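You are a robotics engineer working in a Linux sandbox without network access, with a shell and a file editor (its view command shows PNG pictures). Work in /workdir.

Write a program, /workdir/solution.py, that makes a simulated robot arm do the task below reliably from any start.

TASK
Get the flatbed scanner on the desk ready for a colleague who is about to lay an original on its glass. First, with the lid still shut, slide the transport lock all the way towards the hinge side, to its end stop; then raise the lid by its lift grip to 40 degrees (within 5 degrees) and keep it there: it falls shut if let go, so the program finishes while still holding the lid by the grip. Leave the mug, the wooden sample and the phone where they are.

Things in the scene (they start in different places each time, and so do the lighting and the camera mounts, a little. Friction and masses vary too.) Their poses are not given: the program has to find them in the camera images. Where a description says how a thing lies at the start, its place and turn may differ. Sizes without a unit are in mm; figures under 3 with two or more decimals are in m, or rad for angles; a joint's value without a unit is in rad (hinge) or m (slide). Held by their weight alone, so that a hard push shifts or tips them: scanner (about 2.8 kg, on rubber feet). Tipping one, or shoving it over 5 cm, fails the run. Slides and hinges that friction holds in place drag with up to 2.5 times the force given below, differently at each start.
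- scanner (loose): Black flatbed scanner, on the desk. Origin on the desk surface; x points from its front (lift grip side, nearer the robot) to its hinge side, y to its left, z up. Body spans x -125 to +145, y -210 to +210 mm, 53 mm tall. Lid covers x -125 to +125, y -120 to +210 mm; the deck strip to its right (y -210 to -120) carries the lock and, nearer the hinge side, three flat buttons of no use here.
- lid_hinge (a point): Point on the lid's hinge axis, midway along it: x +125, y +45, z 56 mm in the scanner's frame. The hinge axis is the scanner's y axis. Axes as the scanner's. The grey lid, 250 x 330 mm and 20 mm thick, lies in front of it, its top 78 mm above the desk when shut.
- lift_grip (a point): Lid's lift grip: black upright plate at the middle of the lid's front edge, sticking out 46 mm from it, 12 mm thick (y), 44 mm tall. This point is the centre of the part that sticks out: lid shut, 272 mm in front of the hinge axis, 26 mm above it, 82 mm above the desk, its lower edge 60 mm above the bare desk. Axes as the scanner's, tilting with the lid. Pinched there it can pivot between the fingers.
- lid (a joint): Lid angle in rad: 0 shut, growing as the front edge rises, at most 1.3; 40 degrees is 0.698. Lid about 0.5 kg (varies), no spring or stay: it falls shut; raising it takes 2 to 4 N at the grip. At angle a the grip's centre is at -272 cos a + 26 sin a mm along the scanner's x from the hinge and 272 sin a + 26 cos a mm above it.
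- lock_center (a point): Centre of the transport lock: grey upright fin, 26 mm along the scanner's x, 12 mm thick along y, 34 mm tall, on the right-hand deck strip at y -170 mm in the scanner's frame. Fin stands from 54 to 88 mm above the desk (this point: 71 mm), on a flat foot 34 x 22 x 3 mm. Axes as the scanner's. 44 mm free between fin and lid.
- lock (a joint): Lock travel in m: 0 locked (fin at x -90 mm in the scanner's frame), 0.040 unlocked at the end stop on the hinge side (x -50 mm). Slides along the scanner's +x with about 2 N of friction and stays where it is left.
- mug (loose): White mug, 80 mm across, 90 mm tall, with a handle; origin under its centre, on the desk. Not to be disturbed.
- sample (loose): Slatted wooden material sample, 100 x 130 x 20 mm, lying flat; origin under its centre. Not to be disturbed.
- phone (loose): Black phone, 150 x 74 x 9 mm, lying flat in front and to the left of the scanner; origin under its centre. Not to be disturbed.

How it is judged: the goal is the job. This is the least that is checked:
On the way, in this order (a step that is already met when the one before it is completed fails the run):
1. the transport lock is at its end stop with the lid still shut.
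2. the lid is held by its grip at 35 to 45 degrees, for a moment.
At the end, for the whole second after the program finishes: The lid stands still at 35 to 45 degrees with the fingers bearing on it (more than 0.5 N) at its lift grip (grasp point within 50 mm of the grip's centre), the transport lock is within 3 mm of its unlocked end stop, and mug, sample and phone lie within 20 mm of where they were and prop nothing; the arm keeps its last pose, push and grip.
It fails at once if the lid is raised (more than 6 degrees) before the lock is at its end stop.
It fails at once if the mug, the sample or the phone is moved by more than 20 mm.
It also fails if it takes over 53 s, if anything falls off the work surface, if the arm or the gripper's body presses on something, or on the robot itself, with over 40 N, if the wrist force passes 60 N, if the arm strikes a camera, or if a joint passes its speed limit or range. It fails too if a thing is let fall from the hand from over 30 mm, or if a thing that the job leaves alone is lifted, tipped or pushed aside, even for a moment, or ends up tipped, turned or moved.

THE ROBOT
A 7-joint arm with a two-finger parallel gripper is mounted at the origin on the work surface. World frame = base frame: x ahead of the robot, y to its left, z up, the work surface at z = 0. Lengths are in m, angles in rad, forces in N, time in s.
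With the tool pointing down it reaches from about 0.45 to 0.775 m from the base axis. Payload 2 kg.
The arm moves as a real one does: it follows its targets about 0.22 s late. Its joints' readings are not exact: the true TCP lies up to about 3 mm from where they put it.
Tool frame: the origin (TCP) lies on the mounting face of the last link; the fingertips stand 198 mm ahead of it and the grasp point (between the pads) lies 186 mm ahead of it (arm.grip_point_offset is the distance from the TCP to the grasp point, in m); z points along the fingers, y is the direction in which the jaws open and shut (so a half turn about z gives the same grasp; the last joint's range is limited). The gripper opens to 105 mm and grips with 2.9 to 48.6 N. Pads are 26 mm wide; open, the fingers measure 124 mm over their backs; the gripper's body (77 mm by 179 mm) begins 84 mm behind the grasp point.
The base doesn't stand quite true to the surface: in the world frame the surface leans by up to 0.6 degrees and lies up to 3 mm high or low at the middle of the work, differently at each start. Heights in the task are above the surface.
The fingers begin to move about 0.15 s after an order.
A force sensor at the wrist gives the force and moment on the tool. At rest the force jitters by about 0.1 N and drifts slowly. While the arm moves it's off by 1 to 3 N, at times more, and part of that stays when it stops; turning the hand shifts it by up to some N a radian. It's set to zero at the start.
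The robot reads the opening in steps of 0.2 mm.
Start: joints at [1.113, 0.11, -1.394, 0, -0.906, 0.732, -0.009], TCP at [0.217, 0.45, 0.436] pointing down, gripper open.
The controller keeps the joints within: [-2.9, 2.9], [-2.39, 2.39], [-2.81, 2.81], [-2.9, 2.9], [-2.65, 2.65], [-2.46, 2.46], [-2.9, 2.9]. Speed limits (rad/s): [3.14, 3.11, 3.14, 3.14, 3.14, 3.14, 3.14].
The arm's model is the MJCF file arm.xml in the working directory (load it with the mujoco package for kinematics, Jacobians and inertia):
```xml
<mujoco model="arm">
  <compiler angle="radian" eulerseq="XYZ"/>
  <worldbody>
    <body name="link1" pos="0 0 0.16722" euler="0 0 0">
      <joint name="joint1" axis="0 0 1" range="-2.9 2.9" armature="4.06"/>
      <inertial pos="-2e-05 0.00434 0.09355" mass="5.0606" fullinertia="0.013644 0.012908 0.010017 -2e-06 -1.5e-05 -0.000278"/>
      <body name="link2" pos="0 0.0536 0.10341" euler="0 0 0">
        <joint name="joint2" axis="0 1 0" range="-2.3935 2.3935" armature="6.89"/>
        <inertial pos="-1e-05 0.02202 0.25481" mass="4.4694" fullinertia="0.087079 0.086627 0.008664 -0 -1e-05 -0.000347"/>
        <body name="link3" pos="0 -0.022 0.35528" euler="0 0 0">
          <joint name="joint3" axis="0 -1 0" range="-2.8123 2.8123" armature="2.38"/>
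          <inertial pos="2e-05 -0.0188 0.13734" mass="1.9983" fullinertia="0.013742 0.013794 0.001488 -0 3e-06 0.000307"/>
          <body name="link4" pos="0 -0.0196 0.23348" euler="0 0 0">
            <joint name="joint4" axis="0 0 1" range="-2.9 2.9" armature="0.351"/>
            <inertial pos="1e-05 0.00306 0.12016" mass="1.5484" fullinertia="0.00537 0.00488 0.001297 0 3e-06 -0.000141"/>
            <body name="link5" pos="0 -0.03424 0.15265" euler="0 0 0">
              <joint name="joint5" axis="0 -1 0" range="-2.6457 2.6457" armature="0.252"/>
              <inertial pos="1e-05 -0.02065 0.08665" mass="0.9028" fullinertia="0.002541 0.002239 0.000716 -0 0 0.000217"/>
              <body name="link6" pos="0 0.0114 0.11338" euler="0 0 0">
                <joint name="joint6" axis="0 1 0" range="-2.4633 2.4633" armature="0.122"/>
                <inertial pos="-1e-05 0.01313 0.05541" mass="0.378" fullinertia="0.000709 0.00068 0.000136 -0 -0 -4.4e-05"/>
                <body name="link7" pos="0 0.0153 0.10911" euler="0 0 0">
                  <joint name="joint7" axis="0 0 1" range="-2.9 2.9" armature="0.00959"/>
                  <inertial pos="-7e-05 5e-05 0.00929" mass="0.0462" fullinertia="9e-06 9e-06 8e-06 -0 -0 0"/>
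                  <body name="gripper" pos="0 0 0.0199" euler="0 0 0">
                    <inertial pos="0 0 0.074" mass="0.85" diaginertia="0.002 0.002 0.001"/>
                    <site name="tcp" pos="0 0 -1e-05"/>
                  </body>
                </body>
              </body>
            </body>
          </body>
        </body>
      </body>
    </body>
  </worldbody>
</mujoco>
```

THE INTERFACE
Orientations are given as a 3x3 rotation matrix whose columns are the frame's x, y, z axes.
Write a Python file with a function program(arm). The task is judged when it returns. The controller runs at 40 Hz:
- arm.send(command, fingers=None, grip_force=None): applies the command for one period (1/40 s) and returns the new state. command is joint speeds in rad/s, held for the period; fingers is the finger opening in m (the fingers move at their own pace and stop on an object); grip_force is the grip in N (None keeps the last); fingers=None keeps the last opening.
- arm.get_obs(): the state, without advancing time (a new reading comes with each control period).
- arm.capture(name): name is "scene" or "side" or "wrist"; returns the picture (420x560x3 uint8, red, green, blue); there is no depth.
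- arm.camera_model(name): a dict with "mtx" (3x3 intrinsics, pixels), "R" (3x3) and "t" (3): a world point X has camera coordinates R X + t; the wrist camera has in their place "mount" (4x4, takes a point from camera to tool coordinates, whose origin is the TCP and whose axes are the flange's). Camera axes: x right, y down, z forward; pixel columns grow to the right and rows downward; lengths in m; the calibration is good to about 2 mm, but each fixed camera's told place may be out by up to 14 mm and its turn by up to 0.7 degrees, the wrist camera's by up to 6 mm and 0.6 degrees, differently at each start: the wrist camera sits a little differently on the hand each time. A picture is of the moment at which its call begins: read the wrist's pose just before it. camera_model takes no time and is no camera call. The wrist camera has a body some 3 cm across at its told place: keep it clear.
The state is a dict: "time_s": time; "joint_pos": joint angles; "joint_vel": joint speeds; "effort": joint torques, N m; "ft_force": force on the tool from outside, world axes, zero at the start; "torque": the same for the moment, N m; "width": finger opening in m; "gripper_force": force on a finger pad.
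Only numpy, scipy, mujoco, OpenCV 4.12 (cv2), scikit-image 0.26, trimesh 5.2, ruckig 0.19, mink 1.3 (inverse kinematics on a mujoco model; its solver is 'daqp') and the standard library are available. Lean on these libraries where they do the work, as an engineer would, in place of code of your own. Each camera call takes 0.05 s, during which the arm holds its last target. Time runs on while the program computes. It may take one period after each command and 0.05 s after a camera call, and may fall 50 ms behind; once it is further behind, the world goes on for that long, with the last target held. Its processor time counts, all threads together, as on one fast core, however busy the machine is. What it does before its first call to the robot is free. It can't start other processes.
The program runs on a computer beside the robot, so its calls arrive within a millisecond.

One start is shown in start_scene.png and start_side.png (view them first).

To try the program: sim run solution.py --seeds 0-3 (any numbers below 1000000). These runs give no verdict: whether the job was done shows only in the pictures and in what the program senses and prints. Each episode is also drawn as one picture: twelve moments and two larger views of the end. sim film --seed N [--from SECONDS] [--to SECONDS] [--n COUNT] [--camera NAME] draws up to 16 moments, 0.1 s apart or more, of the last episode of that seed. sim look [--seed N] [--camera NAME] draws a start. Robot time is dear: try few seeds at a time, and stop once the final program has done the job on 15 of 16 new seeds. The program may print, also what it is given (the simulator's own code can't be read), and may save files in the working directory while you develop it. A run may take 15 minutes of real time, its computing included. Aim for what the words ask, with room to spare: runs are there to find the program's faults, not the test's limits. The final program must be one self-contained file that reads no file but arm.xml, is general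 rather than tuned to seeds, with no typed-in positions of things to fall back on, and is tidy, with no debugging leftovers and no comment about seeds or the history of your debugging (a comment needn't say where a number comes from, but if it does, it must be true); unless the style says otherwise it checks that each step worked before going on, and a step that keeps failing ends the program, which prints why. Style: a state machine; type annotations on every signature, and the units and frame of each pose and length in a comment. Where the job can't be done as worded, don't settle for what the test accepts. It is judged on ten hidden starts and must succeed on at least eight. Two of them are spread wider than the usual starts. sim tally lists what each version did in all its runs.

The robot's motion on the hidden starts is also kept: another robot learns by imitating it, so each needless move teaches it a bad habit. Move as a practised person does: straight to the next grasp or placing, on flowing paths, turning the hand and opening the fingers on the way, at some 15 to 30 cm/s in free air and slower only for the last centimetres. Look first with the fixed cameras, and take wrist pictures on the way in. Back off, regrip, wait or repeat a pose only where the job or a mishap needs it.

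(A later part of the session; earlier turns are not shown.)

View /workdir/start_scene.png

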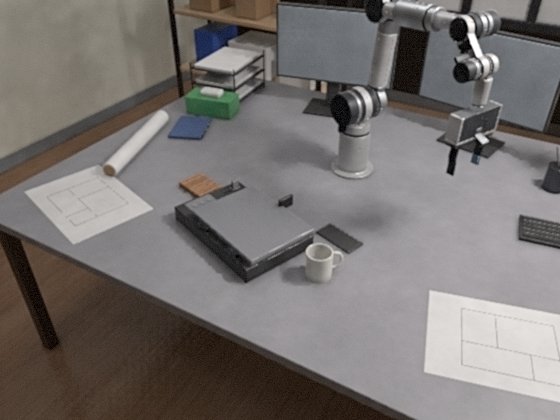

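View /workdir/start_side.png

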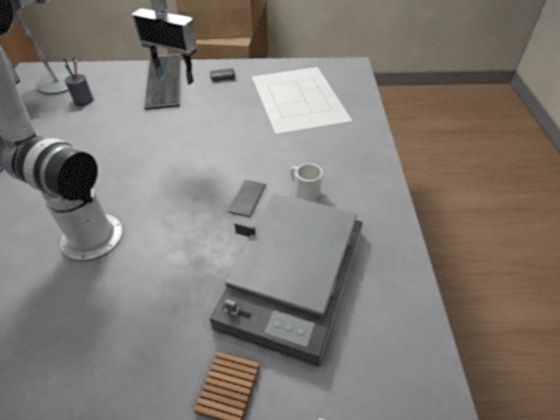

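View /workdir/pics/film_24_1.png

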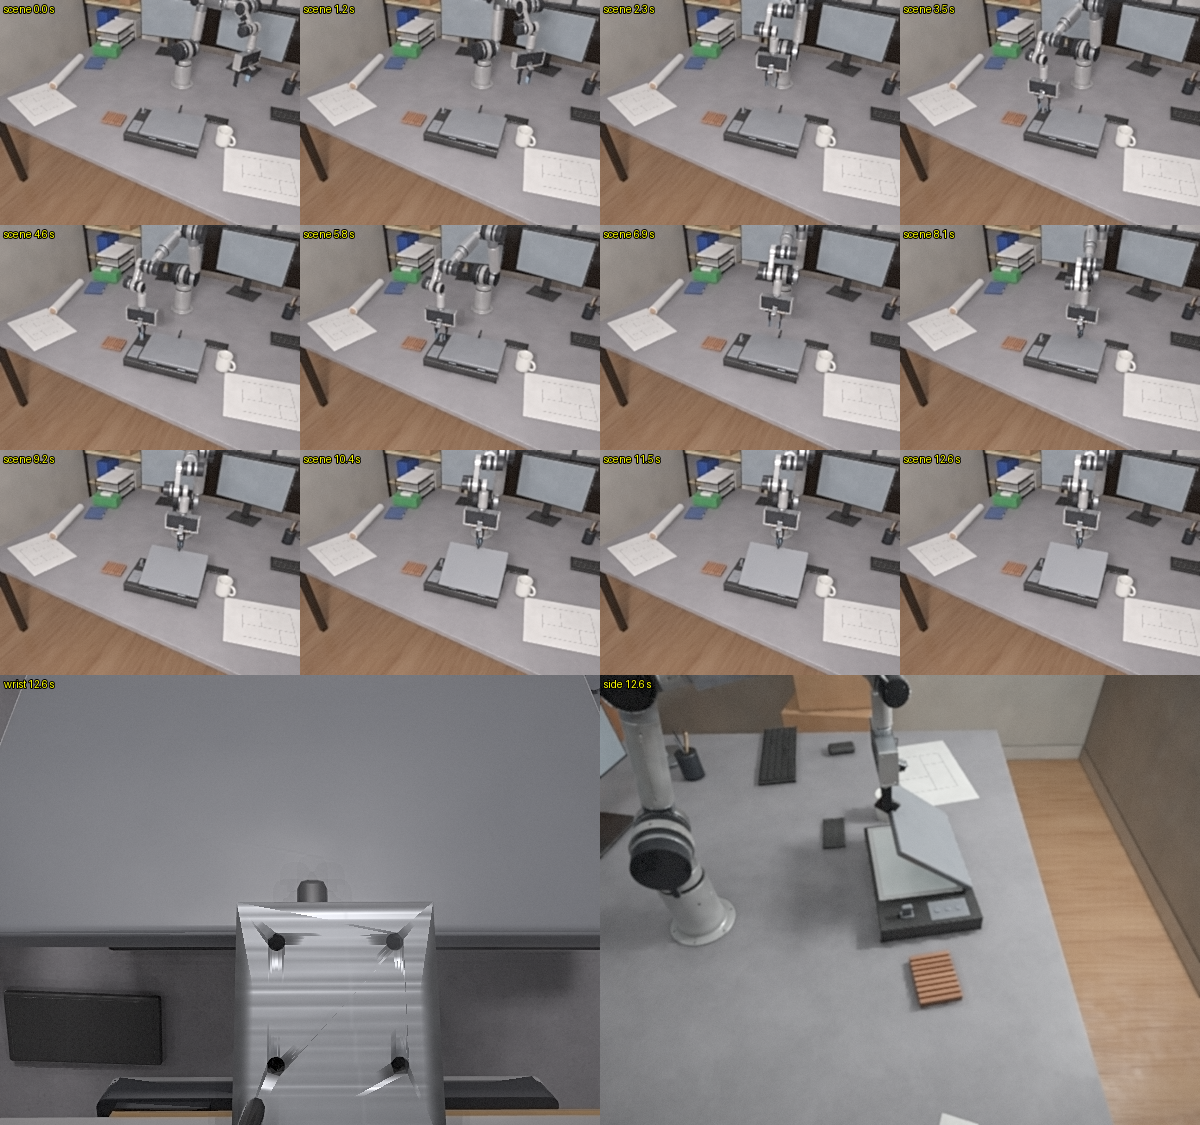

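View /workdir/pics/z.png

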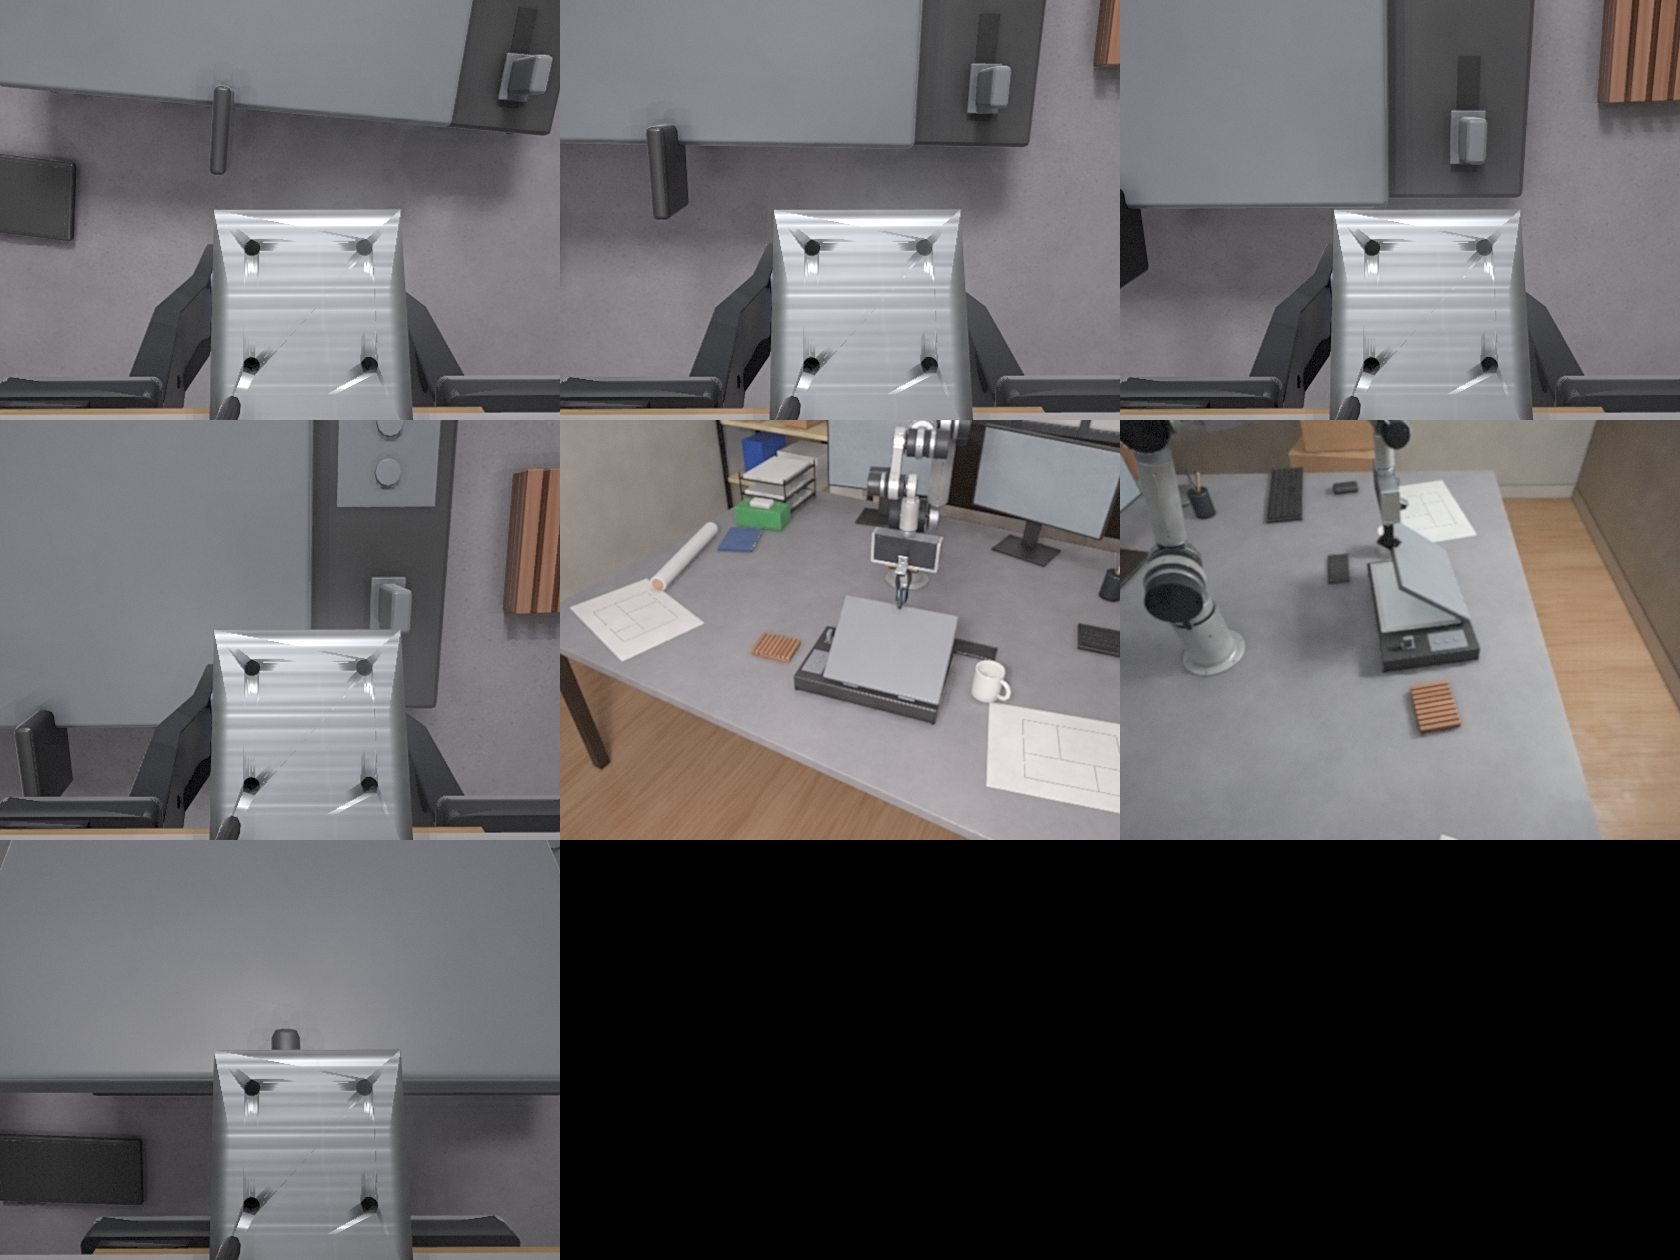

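```bash
cd /workdir; cat > dev/j.py <<'E'
import pickle,glob,sys,numpy as np
np.set_printoptions(precision=2,suppress=True,linewidth=200,floatmode='fixed')
L=pickle.load(open(sorted(glob.glob('data/r*.pkl'))[int(sys.argv[1])],'rb'))
R=L['scanner'][:3,:3]
q=L['log'][0][0]['joint_pos']+np.cumsum([l[4] for l in L['log']],0)*.025
for i in range(100,len(q)-30,6):
    o=L['log'][i][0]; print('%.2f'%o['time_s'],(o['joint_pos']-q[i-9])*1000,L['log'][i-9][4],o['ft_force']@R,o['torque']@R)
E
python dev/j.py -1
```

```text
2.91 [-16.26  22.34  -2.77  -0.00   7.60 -15.55 -12.59] [-0.35  0.53  0.14  0.00  0.18 -0.21 -0.36] [-1.76 -0.48  0.00] [-0.04 -0.01  0.00]
3.06 [-3.15  3.90 -8.50  0.07  0.24 -7.19  2.10] [-0.20  0.51  0.07  0.00  0.19 -0.25 -0.20] [-2.01 -0.46 -0.16] [-0.01  0.02 -0.00]
3.21 [ 0.56 -9.50 -9.70  0.04 -4.48 -0.58  5.67] [-0.06  0.37  0.03  0.00  0.14 -0.21 -0.06] [-0.93 -0.41 -1.05] [-0.01  0.01 -0.00]
3.36 [ -0.03 -10.88  -7.61  -0.00  -4.79   1.80   3.61] [-0.00  0.25  0.01  0.00  0.09 -0.14 -0.00] [-2.37  0.25 -0.42] [-0.00  0.01  0.00]
3.51 [-0.73 -8.28 -3.23  0.06 -3.69  2.82  1.35] [ 0.01  0.12  0.01 -0.00  0.04 -0.07  0.01] [-1.85  0.39 -0.47] [-0.01 -0.01  0.01]
3.66 [-1.19 -5.13 -1.03  0.06 -1.99  1.94  0.37] [ 0.00  0.01  0.00 -0.00 -0.01 -0.01  0.00] [-1.76  0.06 -0.49] [0.01 0.01 0.00]
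3.81 [-1.17 -2.79 -0.07  0.06 -0.46  0.66  0.24] [ 0.00  0.00  0.00  0.00 -0.00 -0.00  0.00] [-1.90  0.42 -0.43] [ 0.01  0.00 -0.01]
3.96 [-1.11 -1.94  0.35  0.39 -0.20  0.62  0.19] [ 0.00  0.00  0.00  0.00 -0.00 -0.00  0.00] [-2.90  6.94  3.66] [ 1.42  0.22 -0.01]
4.11 [-1.07 -1.46  0.88  0.38 -0.33  0.94  0.16] [ 0.00  0.00  0.00  0.00 -0.00 -0.00  0.00] [-5.55  7.53  5.79] [ 1.55  0.89 -0.01]
4.26 [-1.63  1.31  4.42  0.67 -0.76  0.47 -0.48] [0.01 0.05 0.07 0.00 0.01 0.02 0.01] [-6.36  9.58  6.28] [2.11 0.98 0.02]
4.41 [-3.48  0.69  3.65  0.68 -1.21  0.04 -2.25] [ 0.02  0.14  0.18  0.00 -0.00  0.04  0.02] [-6.58  9.72  6.84] [2.08 0.98 0.08]
4.56 [-3.68 -0.56  1.62  0.62  0.40 -0.30 -2.64] [ 0.02  0.15  0.19 -0.00 -0.02  0.03  0.02] [-6.03  9.87  6.15] [2.10 1.03 0.11]
4.71 [-3.98 -2.55 -1.07  0.65  1.01 -1.03 -3.03] [ 0.02  0.14  0.19 -0.00 -0.02  0.02  0.02] [-5.86  9.47  6.13] [2.14 1.00 0.08]
4.86 [-4.01 -3.74 -2.82  0.69  1.64 -1.07 -3.22] [ 0.01  0.06  0.08 -0.00 -0.03 -0.01  0.01] [-5.85 10.07  6.41] [2.14 1.00 0.10]
5.01 [-3.76 -2.22 -0.90  0.73  1.80 -0.31 -2.92] [ 0.01  0.04  0.05 -0.00 -0.01  0.00  0.01] [-6.29 10.00  5.78] [2.16 0.97 0.10]
5.16 [-3.98 -1.94 -0.43  0.54  0.31  1.45 -2.91] [ 0.01  0.04  0.05 -0.00 -0.01  0.00  0.01] [-9.31  7.86  8.33] [1.70 1.64 0.09]
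5.31 [-4.64 -2.60 -1.04  0.43 -2.36  3.75 -3.01] [ 0.01  0.04  0.05 -0.00 -0.01  0.01  0.01] [-12.67   7.29  10.67] [1.52 2.23 0.09]
5.46 [-5.14 -1.90 -0.64  0.28  0.69 -0.42 -1.69] [ 0.00  0.00  0.00  0.00 -0.01 -0.01  0.00] [-1.86  0.06  0.14] [0.00 0.04 0.02]
5.61 [-2.91 -1.40  0.62  0.26  1.34  0.09 -0.81] [ 0.00  0.00  0.00 -0.00 -0.00 -0.00  0.00] [-2.09  0.24 -0.05] [0.01 0.02 0.00]
5.76 [-0.77  1.46  2.69  0.24  2.17 -1.01 -0.02] [ 0.00 -0.05  0.05  0.00 -0.04  0.05  0.00] [-1.63  0.13 -0.68] [ 0.01 -0.00  0.03]
5.91 [ 1.54 -1.11  1.82  0.25 -1.58  2.14  2.23] [ 0.02 -0.14  0.09  0.00 -0.10  0.13  0.02] [-1.98  0.57 -0.83] [-0.01  0.01  0.01]
6.06 [ 5.17 -7.46 -1.68  0.22 -2.09  1.52  6.54] [ 0.11 -0.26  0.06  0.00 -0.15  0.17  0.11] [-1.19 -0.80  0.37] [-0.03  0.00 -0.01]
6.21 [ 8.64 -9.32  0.09  0.21  0.22 -1.50 10.64] [ 0.26 -0.41 -0.10  0.00 -0.16  0.14  0.26] [-1.38 -0.09  0.90] [-0.03 -0.01  0.02]
6.36 [ 7.73 -5.79  2.39  0.25  3.32 -3.21  9.44] [ 0.41 -0.45 -0.28  0.00 -0.10  0.07  0.41] [-1.69  0.31  0.06] [-0.02 -0.01  0.02]
6.56 [ 23.26 -16.79  -8.05   0.20   3.12  -2.95  22.46] [ 0.48 -0.39 -0.36  0.00 -0.02  0.01  0.48] [-1.70  0.59  0.44] [0.02 0.03 0.00]
6.71 [ 9.35 -3.99  2.30  0.21  0.02  0.95 10.32] [ 0.51 -0.30 -0.40  0.00  0.05 -0.06  0.51] [-3.29 -1.08  1.47] [-0.02  0.05  0.01]
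6.86 [ 3.27  0.55  5.39  0.23 -0.86  0.26  3.18] [ 0.50 -0.17 -0.43  0.00  0.13 -0.14  0.50] [-1.37  1.05  0.26] [ 0.04  0.02 -0.00]
7.01 [-3.66  2.48 10.22  0.27 -2.20  2.32 -5.77] [ 0.34  0.00 -0.39 -0.00  0.20 -0.19  0.34] [-2.40  0.43 -0.28] [0.06 0.03 0.00]
7.16 [-4.67 -5.41 12.01  0.25 -4.35  4.20 -7.24] [ 0.14  0.10 -0.26 -0.00  0.19 -0.18  0.14] [-2.06  1.40 -0.04] [0.03 0.02 0.01]
7.31 [-3.24 -5.26  8.10  0.25 -4.48  4.44 -4.03] [ 0.03  0.10 -0.14 -0.00  0.12 -0.11  0.03] [-2.28  0.05 -0.08] [ 0.01  0.03 -0.00]
7.46 [-1.79 -3.78  5.37  0.26 -3.97  4.08 -1.33] [ 0.00  0.03 -0.04 -0.00  0.04 -0.03  0.00] [-1.87  0.06  0.03] [0.01 0.01 0.02]
7.61 [-0.96 -2.07  2.73  0.23 -1.44  1.45 -0.29] [-0.00 -0.00 -0.00 -0.00  0.00  0.00 -0.00] [-1.88  0.30 -0.04] [ 0.00  0.01 -0.00]
7.76 [-0.52 -1.42  1.43 -0.58 -0.45  0.61 -0.13] [-0.00 -0.00 -0.00 -0.00  0.00  0.00 -0.00] [ -0.55 -12.50   1.75] [-2.42 -0.27  0.09]
7.91 [-0.47 -1.38  1.37 -0.59 -0.47  0.42 -0.18] [-0.00 -0.00 -0.00 -0.00  0.00  0.00 -0.00] [-1.60 -1.72  3.17] [-0.24  0.05  0.13]
8.06 [-0.44 -1.36  1.34 -0.62 -0.40  0.31 -0.16] [-0.00 -0.00  0.00 -0.00 -0.00  0.00 -0.00] [-1.91 -1.55  3.44] [-0.23  0.06  0.11]
8.21 [-0.28  1.47 -2.52 -0.63  2.61 -2.79 -0.01] [-0.00 -0.03  0.06 -0.00 -0.04  0.05 -0.00] [ 0.52 -1.29 -3.26] [-0.17 -0.44  0.12]
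8.36 [ 0.24  4.01  0.20 -0.89  2.21  0.25  0.63] [-0.01 -0.06  0.14 -0.00 -0.08  0.11 -0.01] [ 1.95 -6.43 -4.19] [-1.09 -0.53  0.12]
8.51 [ 1.74  4.46  2.31 -1.69  0.75  1.81  1.63] [-0.01 -0.06  0.24 -0.00 -0.13  0.17 -0.01] [ 1.28 -6.26 -4.21] [-1.06 -0.33  0.06]
8.66 [ 4.37  6.16  1.43 -1.71  0.88  1.11  2.53] [-0.02 -0.02  0.35 -0.00 -0.15  0.21 -0.02] [-0.14 -6.57 -4.43] [-1.16 -0.15 -0.10]
8.81 [ 6.31  2.90  0.25 -1.73  1.29  0.22  3.27] [-0.03  0.05  0.41 -0.00 -0.15  0.21 -0.03] [ 0.61 -7.17 -4.38] [-1.21 -0.15 -0.19]
8.96 [ 6.41 -0.27  0.49 -1.72  1.94 -0.33  3.35] [-0.03  0.11  0.45 -0.00 -0.15  0.20 -0.03] [ 0.12 -6.45 -4.90] [-1.21 -0.19 -0.23]
9.11 [ 6.40  0.15  0.30 -1.70  2.08 -0.54  3.29] [-0.03  0.16  0.50 -0.00 -0.14  0.19 -0.03] [ 0.25 -6.75 -5.04] [-1.13 -0.20 -0.22]
9.26 [ 6.54 -0.25 -1.36 -1.73  2.25 -1.52  3.44] [-0.03  0.22  0.54 -0.00 -0.14  0.19 -0.03] [ 0.68 -5.95 -5.07] [-1.11 -0.20 -0.23]
9.41 [ 6.81 -2.48 -6.23 -1.71  3.02 -3.71  3.82] [-0.03  0.21  0.46  0.00 -0.12  0.13 -0.03] [ 0.61 -5.74 -5.90] [-1.08 -0.18 -0.20]
9.56 [ 6.92 -4.13 -9.36 -1.67  3.66 -4.56  4.03] [-0.02  0.15  0.32  0.00 -0.09  0.07 -0.02] [ 1.17 -5.69 -5.61] [-1.04 -0.23 -0.20]
9.71 [  7.04  -5.23 -11.24  -1.72   4.22  -4.97   4.07] [-0.01  0.07  0.15  0.00 -0.06  0.01 -0.01] [ 1.20 -5.65 -6.07] [-1.02 -0.24 -0.20]
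9.86 [ 6.85 -4.02 -8.67 -1.69  4.81 -3.02  3.91] [-0.00  0.01  0.02  0.00 -0.03 -0.02 -0.00] [ 1.73 -5.78 -7.50] [-1.00 -0.47 -0.20]
10.01 [ 6.74 -2.69 -6.33 -1.64  4.87 -1.34  3.69] [ 0.00  0.00  0.00  0.00 -0.01 -0.01  0.00] [ 2.35 -4.27 -8.71] [-0.67 -0.59 -0.19]
10.16 [ 6.71 -2.27 -5.70 -1.64  4.82 -0.89  3.63] [ 0.00  0.00  0.00  0.00 -0.00 -0.00  0.00] [ 2.95 -4.69 -9.23] [-0.72 -0.68 -0.19]
10.46 [ 6.72 -2.09 -5.41 -1.66  4.74 -0.73  3.65] [ 0.00  0.00  0.00  0.00 -0.00 -0.00  0.00] [ 3.15 -4.43 -9.48] [-0.71 -0.74 -0.20]
```

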